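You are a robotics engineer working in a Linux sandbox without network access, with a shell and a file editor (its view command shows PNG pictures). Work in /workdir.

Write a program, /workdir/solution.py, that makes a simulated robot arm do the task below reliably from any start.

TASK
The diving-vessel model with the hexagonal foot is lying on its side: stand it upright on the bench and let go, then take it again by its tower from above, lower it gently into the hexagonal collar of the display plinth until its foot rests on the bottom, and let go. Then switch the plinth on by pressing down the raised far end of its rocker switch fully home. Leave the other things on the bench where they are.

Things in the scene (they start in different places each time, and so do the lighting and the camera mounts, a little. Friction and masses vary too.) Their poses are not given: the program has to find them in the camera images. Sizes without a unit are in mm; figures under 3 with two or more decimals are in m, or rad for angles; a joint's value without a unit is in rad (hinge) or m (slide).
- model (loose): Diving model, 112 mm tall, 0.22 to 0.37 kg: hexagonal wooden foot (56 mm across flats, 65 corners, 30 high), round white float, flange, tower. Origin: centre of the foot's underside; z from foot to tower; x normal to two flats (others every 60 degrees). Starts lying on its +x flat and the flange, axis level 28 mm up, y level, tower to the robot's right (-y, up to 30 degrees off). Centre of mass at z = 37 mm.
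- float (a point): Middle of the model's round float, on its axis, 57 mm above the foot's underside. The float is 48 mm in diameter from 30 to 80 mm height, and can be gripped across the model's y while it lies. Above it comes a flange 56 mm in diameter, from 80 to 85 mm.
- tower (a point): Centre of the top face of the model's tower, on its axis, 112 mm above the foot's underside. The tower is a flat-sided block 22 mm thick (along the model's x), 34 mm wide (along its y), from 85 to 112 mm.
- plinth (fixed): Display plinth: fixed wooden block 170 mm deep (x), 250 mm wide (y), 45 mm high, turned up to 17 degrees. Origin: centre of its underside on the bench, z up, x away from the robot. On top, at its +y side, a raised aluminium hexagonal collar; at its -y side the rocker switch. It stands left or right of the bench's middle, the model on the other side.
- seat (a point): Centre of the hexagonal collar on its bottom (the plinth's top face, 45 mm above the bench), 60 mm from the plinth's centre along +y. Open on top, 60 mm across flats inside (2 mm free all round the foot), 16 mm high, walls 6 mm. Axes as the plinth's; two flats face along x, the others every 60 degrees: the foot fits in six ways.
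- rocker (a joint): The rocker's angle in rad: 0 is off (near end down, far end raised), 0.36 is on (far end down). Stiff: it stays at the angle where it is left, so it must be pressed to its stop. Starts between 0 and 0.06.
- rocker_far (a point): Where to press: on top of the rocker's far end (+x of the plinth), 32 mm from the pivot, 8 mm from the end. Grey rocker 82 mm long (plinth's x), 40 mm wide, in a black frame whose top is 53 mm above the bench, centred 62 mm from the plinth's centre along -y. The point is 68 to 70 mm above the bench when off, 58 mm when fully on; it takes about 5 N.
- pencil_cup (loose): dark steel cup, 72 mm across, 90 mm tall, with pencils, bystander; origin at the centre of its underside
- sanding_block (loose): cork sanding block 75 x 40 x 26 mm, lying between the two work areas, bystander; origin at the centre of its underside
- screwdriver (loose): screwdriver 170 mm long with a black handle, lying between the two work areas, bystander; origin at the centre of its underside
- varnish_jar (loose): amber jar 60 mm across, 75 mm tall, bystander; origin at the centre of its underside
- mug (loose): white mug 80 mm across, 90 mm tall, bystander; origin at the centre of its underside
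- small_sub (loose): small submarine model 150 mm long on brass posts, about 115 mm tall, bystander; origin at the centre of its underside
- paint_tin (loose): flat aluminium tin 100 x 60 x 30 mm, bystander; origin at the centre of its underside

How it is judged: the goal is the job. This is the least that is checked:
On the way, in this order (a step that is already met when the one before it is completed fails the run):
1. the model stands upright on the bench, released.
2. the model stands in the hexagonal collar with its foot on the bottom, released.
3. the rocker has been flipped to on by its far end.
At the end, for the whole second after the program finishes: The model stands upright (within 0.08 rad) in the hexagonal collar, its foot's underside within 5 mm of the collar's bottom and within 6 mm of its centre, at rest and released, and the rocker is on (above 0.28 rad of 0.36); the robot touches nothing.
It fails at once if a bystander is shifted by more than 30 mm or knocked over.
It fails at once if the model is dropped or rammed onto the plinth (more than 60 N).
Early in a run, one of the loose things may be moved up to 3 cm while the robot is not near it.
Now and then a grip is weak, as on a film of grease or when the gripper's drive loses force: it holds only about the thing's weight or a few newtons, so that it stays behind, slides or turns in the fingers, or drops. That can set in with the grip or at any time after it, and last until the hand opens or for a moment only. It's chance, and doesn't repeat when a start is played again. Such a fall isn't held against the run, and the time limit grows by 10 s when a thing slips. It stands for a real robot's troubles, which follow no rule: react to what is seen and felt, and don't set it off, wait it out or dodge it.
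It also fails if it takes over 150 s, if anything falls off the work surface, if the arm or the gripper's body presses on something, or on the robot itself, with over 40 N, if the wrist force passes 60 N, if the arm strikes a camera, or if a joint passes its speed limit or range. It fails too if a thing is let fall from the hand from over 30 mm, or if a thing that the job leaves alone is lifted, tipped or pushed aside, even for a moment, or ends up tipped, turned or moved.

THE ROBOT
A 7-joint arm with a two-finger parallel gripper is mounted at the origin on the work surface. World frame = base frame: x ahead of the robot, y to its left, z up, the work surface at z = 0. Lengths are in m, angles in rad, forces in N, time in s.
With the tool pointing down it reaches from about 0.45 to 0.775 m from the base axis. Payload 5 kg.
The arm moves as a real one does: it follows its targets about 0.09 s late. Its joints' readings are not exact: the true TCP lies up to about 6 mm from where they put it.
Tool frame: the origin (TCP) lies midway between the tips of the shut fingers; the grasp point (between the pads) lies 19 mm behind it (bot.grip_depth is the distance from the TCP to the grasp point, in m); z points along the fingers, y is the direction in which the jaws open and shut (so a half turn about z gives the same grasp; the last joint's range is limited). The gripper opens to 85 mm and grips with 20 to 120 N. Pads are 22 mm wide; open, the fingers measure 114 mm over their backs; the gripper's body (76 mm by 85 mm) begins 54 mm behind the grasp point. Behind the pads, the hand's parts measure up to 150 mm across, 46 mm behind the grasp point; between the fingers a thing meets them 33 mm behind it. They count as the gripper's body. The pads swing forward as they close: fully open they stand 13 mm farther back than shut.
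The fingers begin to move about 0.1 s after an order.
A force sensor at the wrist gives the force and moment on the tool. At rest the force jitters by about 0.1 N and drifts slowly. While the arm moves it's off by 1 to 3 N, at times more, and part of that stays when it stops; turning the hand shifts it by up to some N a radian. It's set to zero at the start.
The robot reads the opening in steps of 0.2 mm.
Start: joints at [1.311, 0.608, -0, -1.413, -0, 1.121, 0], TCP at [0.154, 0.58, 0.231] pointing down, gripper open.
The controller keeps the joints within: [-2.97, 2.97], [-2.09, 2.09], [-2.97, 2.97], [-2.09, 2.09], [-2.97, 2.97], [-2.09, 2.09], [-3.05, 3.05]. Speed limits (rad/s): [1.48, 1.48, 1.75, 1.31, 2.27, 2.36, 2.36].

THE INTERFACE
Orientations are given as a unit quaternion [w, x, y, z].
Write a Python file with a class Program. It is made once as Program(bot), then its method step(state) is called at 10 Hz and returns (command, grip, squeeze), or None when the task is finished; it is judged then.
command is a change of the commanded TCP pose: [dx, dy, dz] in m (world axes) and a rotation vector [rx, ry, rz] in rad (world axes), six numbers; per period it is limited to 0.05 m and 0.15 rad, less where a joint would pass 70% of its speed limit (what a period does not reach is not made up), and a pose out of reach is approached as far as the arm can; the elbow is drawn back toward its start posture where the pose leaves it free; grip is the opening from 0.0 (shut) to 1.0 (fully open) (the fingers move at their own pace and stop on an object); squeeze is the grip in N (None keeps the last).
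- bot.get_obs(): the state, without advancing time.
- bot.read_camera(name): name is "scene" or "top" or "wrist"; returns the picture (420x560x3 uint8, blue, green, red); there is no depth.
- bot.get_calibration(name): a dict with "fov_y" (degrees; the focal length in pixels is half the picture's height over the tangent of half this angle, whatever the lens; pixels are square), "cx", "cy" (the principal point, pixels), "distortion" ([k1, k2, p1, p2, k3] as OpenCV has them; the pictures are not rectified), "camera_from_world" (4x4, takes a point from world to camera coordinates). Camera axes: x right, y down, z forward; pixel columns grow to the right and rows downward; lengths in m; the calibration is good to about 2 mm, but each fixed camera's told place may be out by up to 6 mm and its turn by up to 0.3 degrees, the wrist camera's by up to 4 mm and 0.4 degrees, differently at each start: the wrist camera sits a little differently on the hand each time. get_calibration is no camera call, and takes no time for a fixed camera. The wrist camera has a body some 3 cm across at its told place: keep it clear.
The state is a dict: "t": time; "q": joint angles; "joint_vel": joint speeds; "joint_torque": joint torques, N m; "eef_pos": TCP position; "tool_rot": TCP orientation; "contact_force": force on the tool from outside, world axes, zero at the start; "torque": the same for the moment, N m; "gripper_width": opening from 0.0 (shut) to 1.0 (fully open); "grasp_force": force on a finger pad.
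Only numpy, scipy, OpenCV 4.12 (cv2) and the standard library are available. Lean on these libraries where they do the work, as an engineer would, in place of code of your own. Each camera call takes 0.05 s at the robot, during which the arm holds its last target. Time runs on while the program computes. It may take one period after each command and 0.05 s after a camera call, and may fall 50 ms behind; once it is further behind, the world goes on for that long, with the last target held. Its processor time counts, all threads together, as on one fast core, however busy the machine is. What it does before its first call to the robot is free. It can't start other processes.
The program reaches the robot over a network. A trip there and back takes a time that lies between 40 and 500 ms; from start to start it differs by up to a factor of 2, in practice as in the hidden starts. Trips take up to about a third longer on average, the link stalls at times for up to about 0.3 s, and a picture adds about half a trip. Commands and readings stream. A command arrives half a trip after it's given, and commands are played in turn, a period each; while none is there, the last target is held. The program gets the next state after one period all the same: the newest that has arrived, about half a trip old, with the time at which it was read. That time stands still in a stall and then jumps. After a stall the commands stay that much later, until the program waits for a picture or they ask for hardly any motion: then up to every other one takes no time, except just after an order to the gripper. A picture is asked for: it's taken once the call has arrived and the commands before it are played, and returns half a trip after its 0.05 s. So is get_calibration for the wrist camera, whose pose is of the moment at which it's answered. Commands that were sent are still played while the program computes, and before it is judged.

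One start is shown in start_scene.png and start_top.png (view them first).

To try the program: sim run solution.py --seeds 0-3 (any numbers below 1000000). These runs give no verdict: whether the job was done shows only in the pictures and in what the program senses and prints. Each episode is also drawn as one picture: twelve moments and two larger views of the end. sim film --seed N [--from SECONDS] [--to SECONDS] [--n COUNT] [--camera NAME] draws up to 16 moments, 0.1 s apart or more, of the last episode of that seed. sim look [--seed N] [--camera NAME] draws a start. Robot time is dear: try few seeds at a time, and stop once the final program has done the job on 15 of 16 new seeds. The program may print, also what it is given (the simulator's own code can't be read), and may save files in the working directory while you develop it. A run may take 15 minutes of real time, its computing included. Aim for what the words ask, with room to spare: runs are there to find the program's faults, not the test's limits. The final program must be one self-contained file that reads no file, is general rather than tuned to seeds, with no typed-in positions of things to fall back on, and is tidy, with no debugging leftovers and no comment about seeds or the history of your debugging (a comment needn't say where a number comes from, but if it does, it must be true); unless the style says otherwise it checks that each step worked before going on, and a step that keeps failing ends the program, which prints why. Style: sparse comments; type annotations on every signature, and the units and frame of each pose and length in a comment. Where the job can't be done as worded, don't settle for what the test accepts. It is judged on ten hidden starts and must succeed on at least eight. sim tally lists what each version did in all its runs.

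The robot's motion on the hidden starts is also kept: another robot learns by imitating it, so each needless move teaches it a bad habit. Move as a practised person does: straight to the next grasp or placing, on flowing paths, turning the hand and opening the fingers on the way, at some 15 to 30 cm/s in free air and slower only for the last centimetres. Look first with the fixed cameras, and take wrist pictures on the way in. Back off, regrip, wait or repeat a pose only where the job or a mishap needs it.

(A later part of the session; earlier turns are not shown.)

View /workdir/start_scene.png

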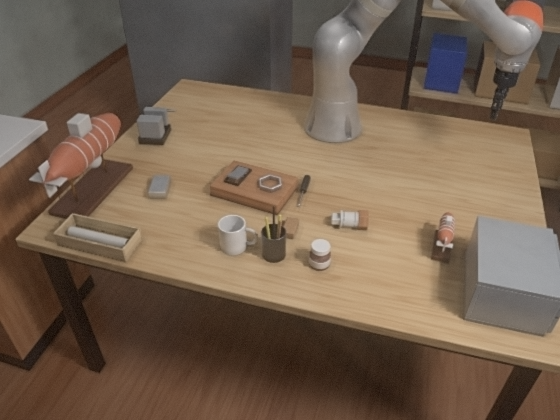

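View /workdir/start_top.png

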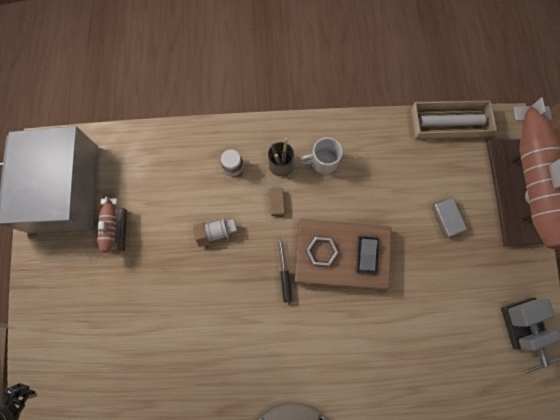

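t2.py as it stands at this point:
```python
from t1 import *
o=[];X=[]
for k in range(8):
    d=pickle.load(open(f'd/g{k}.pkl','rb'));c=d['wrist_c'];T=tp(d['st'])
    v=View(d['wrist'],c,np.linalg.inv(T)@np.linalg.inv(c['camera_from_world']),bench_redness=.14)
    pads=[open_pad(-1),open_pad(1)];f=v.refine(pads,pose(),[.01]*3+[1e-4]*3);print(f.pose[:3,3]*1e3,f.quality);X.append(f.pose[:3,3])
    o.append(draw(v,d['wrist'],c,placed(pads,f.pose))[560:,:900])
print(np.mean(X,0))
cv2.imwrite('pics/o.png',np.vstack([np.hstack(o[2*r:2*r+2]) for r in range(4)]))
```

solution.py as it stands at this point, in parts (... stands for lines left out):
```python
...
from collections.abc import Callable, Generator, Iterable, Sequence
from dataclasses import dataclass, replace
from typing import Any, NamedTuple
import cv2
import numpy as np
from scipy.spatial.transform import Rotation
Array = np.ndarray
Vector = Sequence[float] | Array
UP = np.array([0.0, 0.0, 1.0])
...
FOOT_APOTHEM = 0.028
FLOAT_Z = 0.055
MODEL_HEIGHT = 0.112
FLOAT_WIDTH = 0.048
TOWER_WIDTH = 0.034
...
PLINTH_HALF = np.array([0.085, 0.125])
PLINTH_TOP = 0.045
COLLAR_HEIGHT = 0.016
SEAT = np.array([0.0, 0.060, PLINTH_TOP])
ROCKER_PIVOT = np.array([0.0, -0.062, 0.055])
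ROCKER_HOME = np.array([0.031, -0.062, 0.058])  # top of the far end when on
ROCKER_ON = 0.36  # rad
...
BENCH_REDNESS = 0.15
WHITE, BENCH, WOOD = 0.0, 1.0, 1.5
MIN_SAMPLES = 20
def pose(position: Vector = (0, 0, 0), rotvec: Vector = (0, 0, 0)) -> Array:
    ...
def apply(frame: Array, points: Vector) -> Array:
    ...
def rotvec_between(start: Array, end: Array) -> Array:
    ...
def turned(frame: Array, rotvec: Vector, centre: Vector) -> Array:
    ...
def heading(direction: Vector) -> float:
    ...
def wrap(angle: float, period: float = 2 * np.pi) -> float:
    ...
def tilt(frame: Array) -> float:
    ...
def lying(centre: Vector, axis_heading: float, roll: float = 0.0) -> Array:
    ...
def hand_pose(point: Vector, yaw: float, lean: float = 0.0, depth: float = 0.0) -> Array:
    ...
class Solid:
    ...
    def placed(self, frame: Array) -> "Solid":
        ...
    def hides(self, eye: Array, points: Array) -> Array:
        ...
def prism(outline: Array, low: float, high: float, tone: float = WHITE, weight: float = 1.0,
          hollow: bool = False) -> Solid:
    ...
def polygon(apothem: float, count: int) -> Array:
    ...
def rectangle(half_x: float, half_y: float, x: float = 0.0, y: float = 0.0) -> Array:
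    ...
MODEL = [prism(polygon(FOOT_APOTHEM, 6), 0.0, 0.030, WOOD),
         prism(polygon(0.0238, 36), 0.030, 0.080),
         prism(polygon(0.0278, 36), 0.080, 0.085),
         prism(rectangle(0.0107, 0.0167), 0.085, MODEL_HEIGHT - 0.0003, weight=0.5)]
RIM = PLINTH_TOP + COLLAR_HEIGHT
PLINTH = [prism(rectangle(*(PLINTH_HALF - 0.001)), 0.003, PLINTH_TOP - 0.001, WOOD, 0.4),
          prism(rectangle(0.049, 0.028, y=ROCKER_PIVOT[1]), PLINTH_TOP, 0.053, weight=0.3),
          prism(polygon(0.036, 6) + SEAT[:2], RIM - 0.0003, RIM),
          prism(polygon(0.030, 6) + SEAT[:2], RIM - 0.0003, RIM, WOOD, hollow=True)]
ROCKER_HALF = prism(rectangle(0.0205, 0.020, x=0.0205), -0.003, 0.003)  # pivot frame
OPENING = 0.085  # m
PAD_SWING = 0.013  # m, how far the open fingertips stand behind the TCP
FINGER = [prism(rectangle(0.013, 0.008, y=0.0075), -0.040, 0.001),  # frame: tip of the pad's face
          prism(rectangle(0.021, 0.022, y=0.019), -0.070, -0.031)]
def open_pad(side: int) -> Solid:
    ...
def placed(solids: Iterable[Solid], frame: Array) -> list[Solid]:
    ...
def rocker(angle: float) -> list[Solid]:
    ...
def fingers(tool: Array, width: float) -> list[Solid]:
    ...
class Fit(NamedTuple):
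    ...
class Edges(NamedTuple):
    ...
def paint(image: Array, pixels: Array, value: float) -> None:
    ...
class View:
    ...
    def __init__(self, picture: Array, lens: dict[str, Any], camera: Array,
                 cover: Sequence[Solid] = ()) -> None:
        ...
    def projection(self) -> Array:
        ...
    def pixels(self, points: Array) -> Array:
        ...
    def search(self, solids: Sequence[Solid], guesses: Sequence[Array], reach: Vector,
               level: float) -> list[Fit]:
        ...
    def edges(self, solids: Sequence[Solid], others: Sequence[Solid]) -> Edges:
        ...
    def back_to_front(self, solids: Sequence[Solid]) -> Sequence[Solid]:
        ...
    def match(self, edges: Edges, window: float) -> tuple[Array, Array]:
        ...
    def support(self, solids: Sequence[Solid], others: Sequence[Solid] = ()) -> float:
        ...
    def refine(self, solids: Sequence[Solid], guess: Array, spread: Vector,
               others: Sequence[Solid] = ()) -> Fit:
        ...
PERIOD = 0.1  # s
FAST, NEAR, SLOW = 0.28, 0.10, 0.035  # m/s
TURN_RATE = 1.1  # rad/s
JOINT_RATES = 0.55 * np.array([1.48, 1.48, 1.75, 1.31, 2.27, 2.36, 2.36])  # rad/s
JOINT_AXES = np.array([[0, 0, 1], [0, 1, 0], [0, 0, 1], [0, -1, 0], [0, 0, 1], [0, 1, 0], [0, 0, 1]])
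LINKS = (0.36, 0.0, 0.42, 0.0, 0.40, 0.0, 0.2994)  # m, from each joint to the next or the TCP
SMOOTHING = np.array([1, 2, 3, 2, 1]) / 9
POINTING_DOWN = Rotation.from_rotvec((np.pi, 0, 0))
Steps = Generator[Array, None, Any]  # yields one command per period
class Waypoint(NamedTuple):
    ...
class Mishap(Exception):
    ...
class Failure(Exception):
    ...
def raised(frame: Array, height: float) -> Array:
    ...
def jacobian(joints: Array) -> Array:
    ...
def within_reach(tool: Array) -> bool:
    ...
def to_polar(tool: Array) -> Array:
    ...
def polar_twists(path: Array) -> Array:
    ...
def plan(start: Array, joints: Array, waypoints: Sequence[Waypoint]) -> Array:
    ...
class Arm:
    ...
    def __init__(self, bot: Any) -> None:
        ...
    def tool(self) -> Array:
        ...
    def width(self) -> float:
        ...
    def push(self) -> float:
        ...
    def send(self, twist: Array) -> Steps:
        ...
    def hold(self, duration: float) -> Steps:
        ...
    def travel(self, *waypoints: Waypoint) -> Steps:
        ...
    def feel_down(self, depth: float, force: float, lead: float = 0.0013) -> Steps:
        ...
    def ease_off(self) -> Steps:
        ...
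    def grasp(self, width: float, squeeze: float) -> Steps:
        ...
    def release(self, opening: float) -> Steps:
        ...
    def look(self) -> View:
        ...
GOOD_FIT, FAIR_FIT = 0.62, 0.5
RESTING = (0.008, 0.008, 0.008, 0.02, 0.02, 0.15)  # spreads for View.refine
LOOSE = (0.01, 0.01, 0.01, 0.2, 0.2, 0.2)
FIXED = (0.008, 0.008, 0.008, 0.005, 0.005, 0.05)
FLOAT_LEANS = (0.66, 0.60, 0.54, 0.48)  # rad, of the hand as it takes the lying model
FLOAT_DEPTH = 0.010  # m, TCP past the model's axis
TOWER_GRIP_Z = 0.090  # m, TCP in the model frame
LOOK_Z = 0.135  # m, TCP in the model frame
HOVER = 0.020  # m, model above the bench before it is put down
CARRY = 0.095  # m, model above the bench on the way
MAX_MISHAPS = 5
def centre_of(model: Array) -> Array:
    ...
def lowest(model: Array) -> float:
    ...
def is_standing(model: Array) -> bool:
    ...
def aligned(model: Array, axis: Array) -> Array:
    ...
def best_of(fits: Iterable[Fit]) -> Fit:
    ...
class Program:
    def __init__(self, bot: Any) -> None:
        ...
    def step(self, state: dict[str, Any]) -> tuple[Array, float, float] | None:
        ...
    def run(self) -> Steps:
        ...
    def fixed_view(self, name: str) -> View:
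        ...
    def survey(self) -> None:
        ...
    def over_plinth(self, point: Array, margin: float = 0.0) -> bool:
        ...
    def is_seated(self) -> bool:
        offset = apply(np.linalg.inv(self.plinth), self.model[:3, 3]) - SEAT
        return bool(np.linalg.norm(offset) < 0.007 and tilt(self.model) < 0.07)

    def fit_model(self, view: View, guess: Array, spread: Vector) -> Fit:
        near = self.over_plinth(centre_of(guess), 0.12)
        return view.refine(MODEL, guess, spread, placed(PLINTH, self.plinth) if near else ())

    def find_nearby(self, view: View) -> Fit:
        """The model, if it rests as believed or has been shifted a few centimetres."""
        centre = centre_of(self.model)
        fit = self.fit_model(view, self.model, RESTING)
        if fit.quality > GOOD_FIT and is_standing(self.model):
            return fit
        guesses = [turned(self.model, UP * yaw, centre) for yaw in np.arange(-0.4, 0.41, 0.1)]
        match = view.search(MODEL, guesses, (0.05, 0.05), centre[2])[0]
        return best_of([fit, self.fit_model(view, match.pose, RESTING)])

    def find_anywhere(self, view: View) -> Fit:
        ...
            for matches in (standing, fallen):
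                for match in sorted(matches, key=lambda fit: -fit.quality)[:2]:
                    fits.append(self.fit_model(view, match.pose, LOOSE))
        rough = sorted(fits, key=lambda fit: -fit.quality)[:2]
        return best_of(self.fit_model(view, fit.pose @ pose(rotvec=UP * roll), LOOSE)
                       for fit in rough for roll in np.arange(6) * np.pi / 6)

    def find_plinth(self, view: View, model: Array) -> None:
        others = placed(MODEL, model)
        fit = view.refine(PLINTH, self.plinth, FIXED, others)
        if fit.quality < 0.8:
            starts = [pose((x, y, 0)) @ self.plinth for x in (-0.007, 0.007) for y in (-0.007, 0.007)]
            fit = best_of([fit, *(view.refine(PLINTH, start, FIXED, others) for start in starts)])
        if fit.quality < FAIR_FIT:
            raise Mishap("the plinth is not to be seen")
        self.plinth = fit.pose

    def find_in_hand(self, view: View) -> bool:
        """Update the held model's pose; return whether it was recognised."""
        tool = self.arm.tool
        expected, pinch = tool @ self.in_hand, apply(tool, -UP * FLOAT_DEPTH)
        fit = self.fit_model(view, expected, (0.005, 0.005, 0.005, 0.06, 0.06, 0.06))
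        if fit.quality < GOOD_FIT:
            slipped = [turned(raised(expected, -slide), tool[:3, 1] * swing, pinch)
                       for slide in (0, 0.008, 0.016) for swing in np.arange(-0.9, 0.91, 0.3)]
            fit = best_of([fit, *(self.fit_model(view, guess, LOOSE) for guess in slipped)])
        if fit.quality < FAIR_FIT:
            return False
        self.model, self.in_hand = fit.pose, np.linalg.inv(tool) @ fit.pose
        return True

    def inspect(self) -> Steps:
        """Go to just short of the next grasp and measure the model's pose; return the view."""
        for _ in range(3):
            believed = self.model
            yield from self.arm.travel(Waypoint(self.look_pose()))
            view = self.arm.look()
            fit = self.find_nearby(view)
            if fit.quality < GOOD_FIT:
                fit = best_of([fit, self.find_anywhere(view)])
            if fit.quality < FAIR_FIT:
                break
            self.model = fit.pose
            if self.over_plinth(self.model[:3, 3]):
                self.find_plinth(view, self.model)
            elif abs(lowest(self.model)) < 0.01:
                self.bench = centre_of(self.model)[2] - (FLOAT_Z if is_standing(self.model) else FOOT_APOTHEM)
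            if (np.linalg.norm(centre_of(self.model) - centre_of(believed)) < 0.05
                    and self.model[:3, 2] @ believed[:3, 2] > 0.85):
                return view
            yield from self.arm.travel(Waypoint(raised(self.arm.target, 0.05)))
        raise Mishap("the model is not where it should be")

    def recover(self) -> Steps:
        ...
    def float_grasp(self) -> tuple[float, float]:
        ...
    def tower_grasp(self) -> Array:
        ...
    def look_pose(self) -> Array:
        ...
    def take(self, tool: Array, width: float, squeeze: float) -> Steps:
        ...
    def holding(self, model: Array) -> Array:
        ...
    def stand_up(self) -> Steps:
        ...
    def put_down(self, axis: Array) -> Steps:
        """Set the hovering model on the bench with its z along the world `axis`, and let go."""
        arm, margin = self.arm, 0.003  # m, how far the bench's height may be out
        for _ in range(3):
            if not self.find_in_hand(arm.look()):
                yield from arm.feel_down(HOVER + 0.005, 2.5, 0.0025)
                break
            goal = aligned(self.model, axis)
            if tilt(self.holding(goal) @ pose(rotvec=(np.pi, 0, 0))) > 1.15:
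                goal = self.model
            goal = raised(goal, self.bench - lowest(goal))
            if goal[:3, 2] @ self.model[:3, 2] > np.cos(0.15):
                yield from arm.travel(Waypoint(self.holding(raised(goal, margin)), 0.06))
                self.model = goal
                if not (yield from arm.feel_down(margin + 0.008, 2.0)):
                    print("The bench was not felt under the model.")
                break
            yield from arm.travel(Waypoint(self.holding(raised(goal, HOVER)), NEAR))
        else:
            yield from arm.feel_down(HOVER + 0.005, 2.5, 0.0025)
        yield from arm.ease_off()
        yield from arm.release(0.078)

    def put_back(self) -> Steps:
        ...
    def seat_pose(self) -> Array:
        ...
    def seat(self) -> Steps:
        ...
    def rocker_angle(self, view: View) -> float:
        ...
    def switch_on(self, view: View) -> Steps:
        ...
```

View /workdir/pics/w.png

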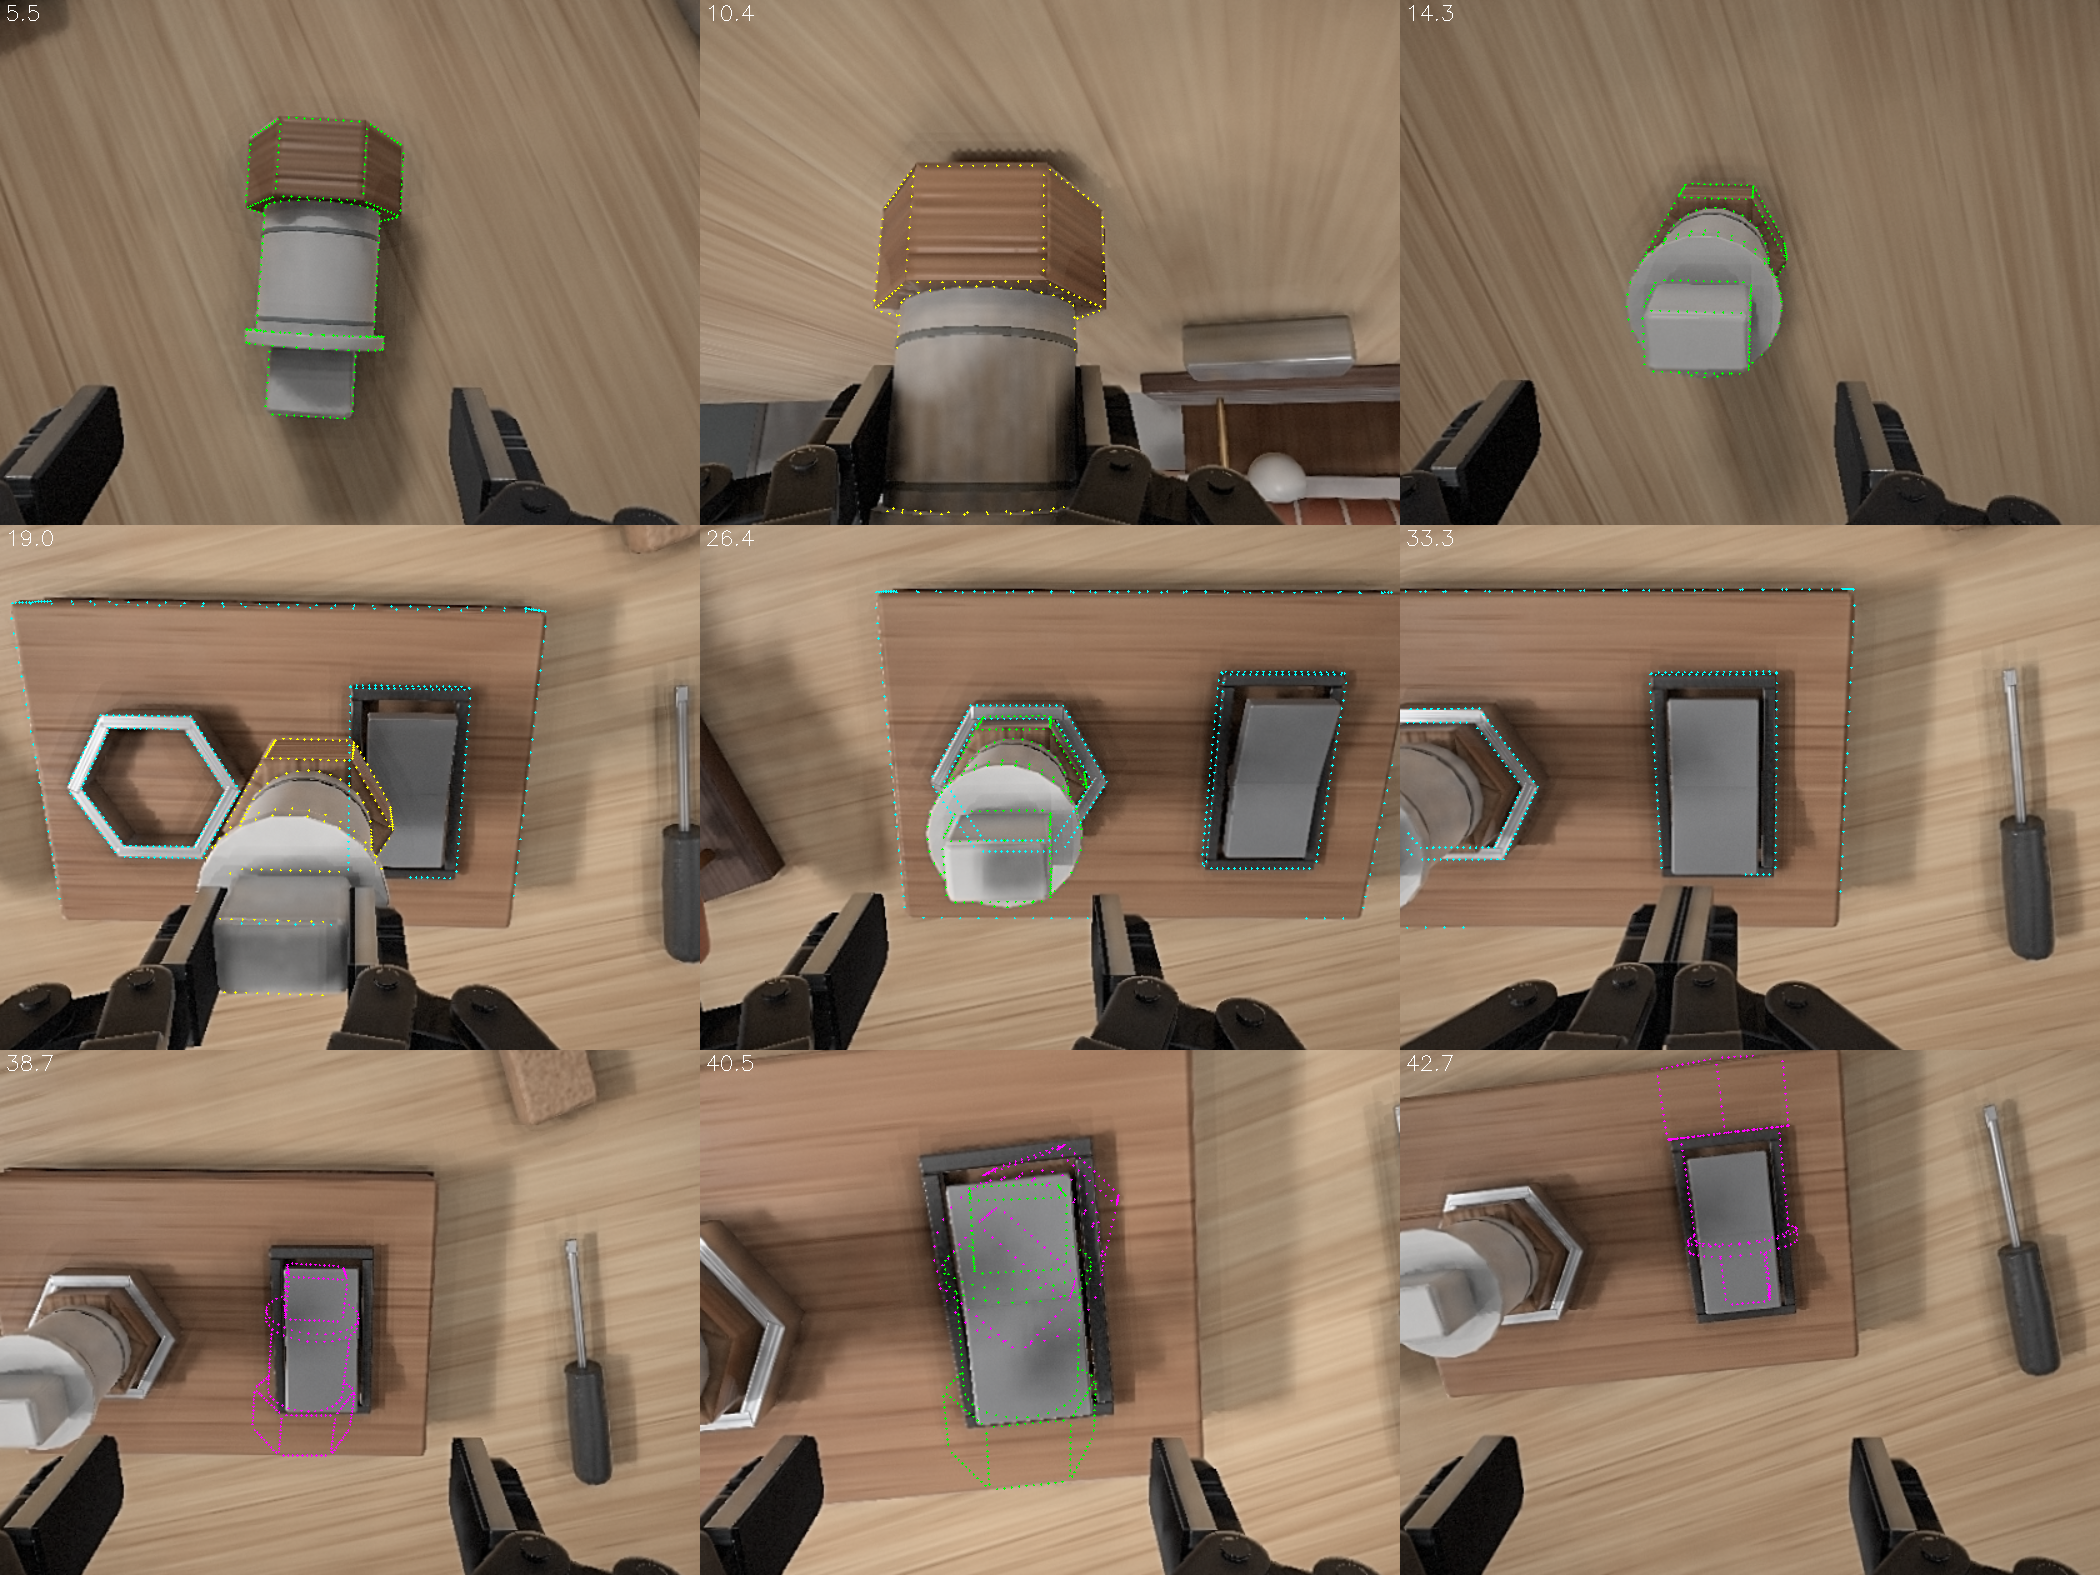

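```bash
cd /workdir; cat > t4.py <<'E'
from solution import *
import pickle
from scipy.optimize import minimize
np.set_printoptions(precision=4,suppress=True,linewidth=170)
L=pickle.load(open('d/r526_-206.pkl','rb'))['pics']
V=[View(*p['raw'],fingers(p['tool'],p['width'])) for p in L]
P0=L[3]['find_plinth'];M=[placed(MODEL,L[3]['find_in_hand'])]+[placed(MODEL,L[4]['find_nearby'])]*30
def shape(p):
    p=p/1e3
    return [prism(rectangle(p[0],p[1]),.003,.044,WOOD,.4),prism(rectangle(p[2],p[3],y=-.062),.045,.053,weight=.4),prism(polygon(p[4],6)+SEAT[:2],RIM-3e-4,RIM),prism(polygon(p[5],6)+SEAT[:2],RIM-3e-4,RIM,WOOD,hollow=True)]
p=np.array([84,124,49,28,36,30.]);I=[3,4,5,6,7,8,9,11]
def ev(p):
    F=[V[i].refine(shape(p),P0,(.005,)*3+(.005,.005,.03),M[i-3]) for i in I];return F
def show(p):
    F=ev(p);print(p,np.mean([f.quality for f in F]),np.array([f.pose[2,3] for f in F])*1e3,np.std([apply(f.pose,SEAT) for f in F],0)*1e3);return np.mean([f.quality for f in F])
best=show(p)
for h in(1,1,.5,.25):
    for i in range(6):
        for s in(-1,1):
            q=p.copy();q[i]+=s*h*(.5 if i>3 else 1);e=np.mean([f.quality for f in ev(q)])
            if e>best:best,p=e,q;break
    show(p)
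F=ev(p);o=[]
for i,f in list(zip(I,F))[:5]:
    v=V[i];k=4;im=cv2.resize(cv2.undistort(L[i]['raw'][0],v.matrix,L[i]['raw'][1]['distortion']),None,fx=k,fy=k,interpolation=2);im=cv2.convertScaleAbs(im,alpha=1.4)
    for S,col in((shape(p),(0,255,0)),(rocker(.03 if i<5 else .36),(0,0,255))):
        for u in v.edges(placed(S,f.pose),M[i-3]).pixels: cv2.circle(im,tuple(np.int32(((u+.5)*k-.5)*16)),24,col,-1,shift=4)
    c=np.int32(v.pixels(apply(f.pose,[ROCKER_PIVOT]))[0]*k);im=np.pad(im,((600,600),(600,600),(0,0)));o.append(im[c[1]+100:c[1]+1100,c[0]+300:c[0]+900])
cv2.imwrite('pics/o.png',np.hstack([o[1],o[2],o[4]]))
E
python3 t4.py
```

View /workdir/pics/o.png

```text
[ 84. 124.  49.  28.  36.  30.] 0.8819985901352285 [3.9135 7.3185 5.0194 6.4381 1.8526 4.9272 3.1474 2.1216] [0.3841 0.371  1.8309]
[ 85. 124.  49.  27.  36.  30.] 0.8957038358557394 [4.2079 7.3205 5.2879 6.4106 2.0771 4.7366 3.6703 2.3064] [0.4426 0.3392 1.7306]
[ 85. 123.  49.  27.  36.  30.] 0.8974851245458972 [4.7642 8.0345 6.2345 7.1959 2.9073 5.409  4.6791 3.2144] [0.4965 0.3474 1.6989]
[ 84.5 123.5  49.   27.5  36.   30. ] 0.9078281216348377 [4.3489 7.4654 5.6587 6.8641 2.3448 5.1311 3.9456 2.6712] [0.4453 0.3465 1.7265]
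[ 84.75  123.75   49.     27.5    35.875  30.   ] 0.9123004001625531 [4.3177 7.3432 5.3376 6.6832 2.101  4.8889 3.5845 2.3936] [0.4241 0.3399 1.7672]
```

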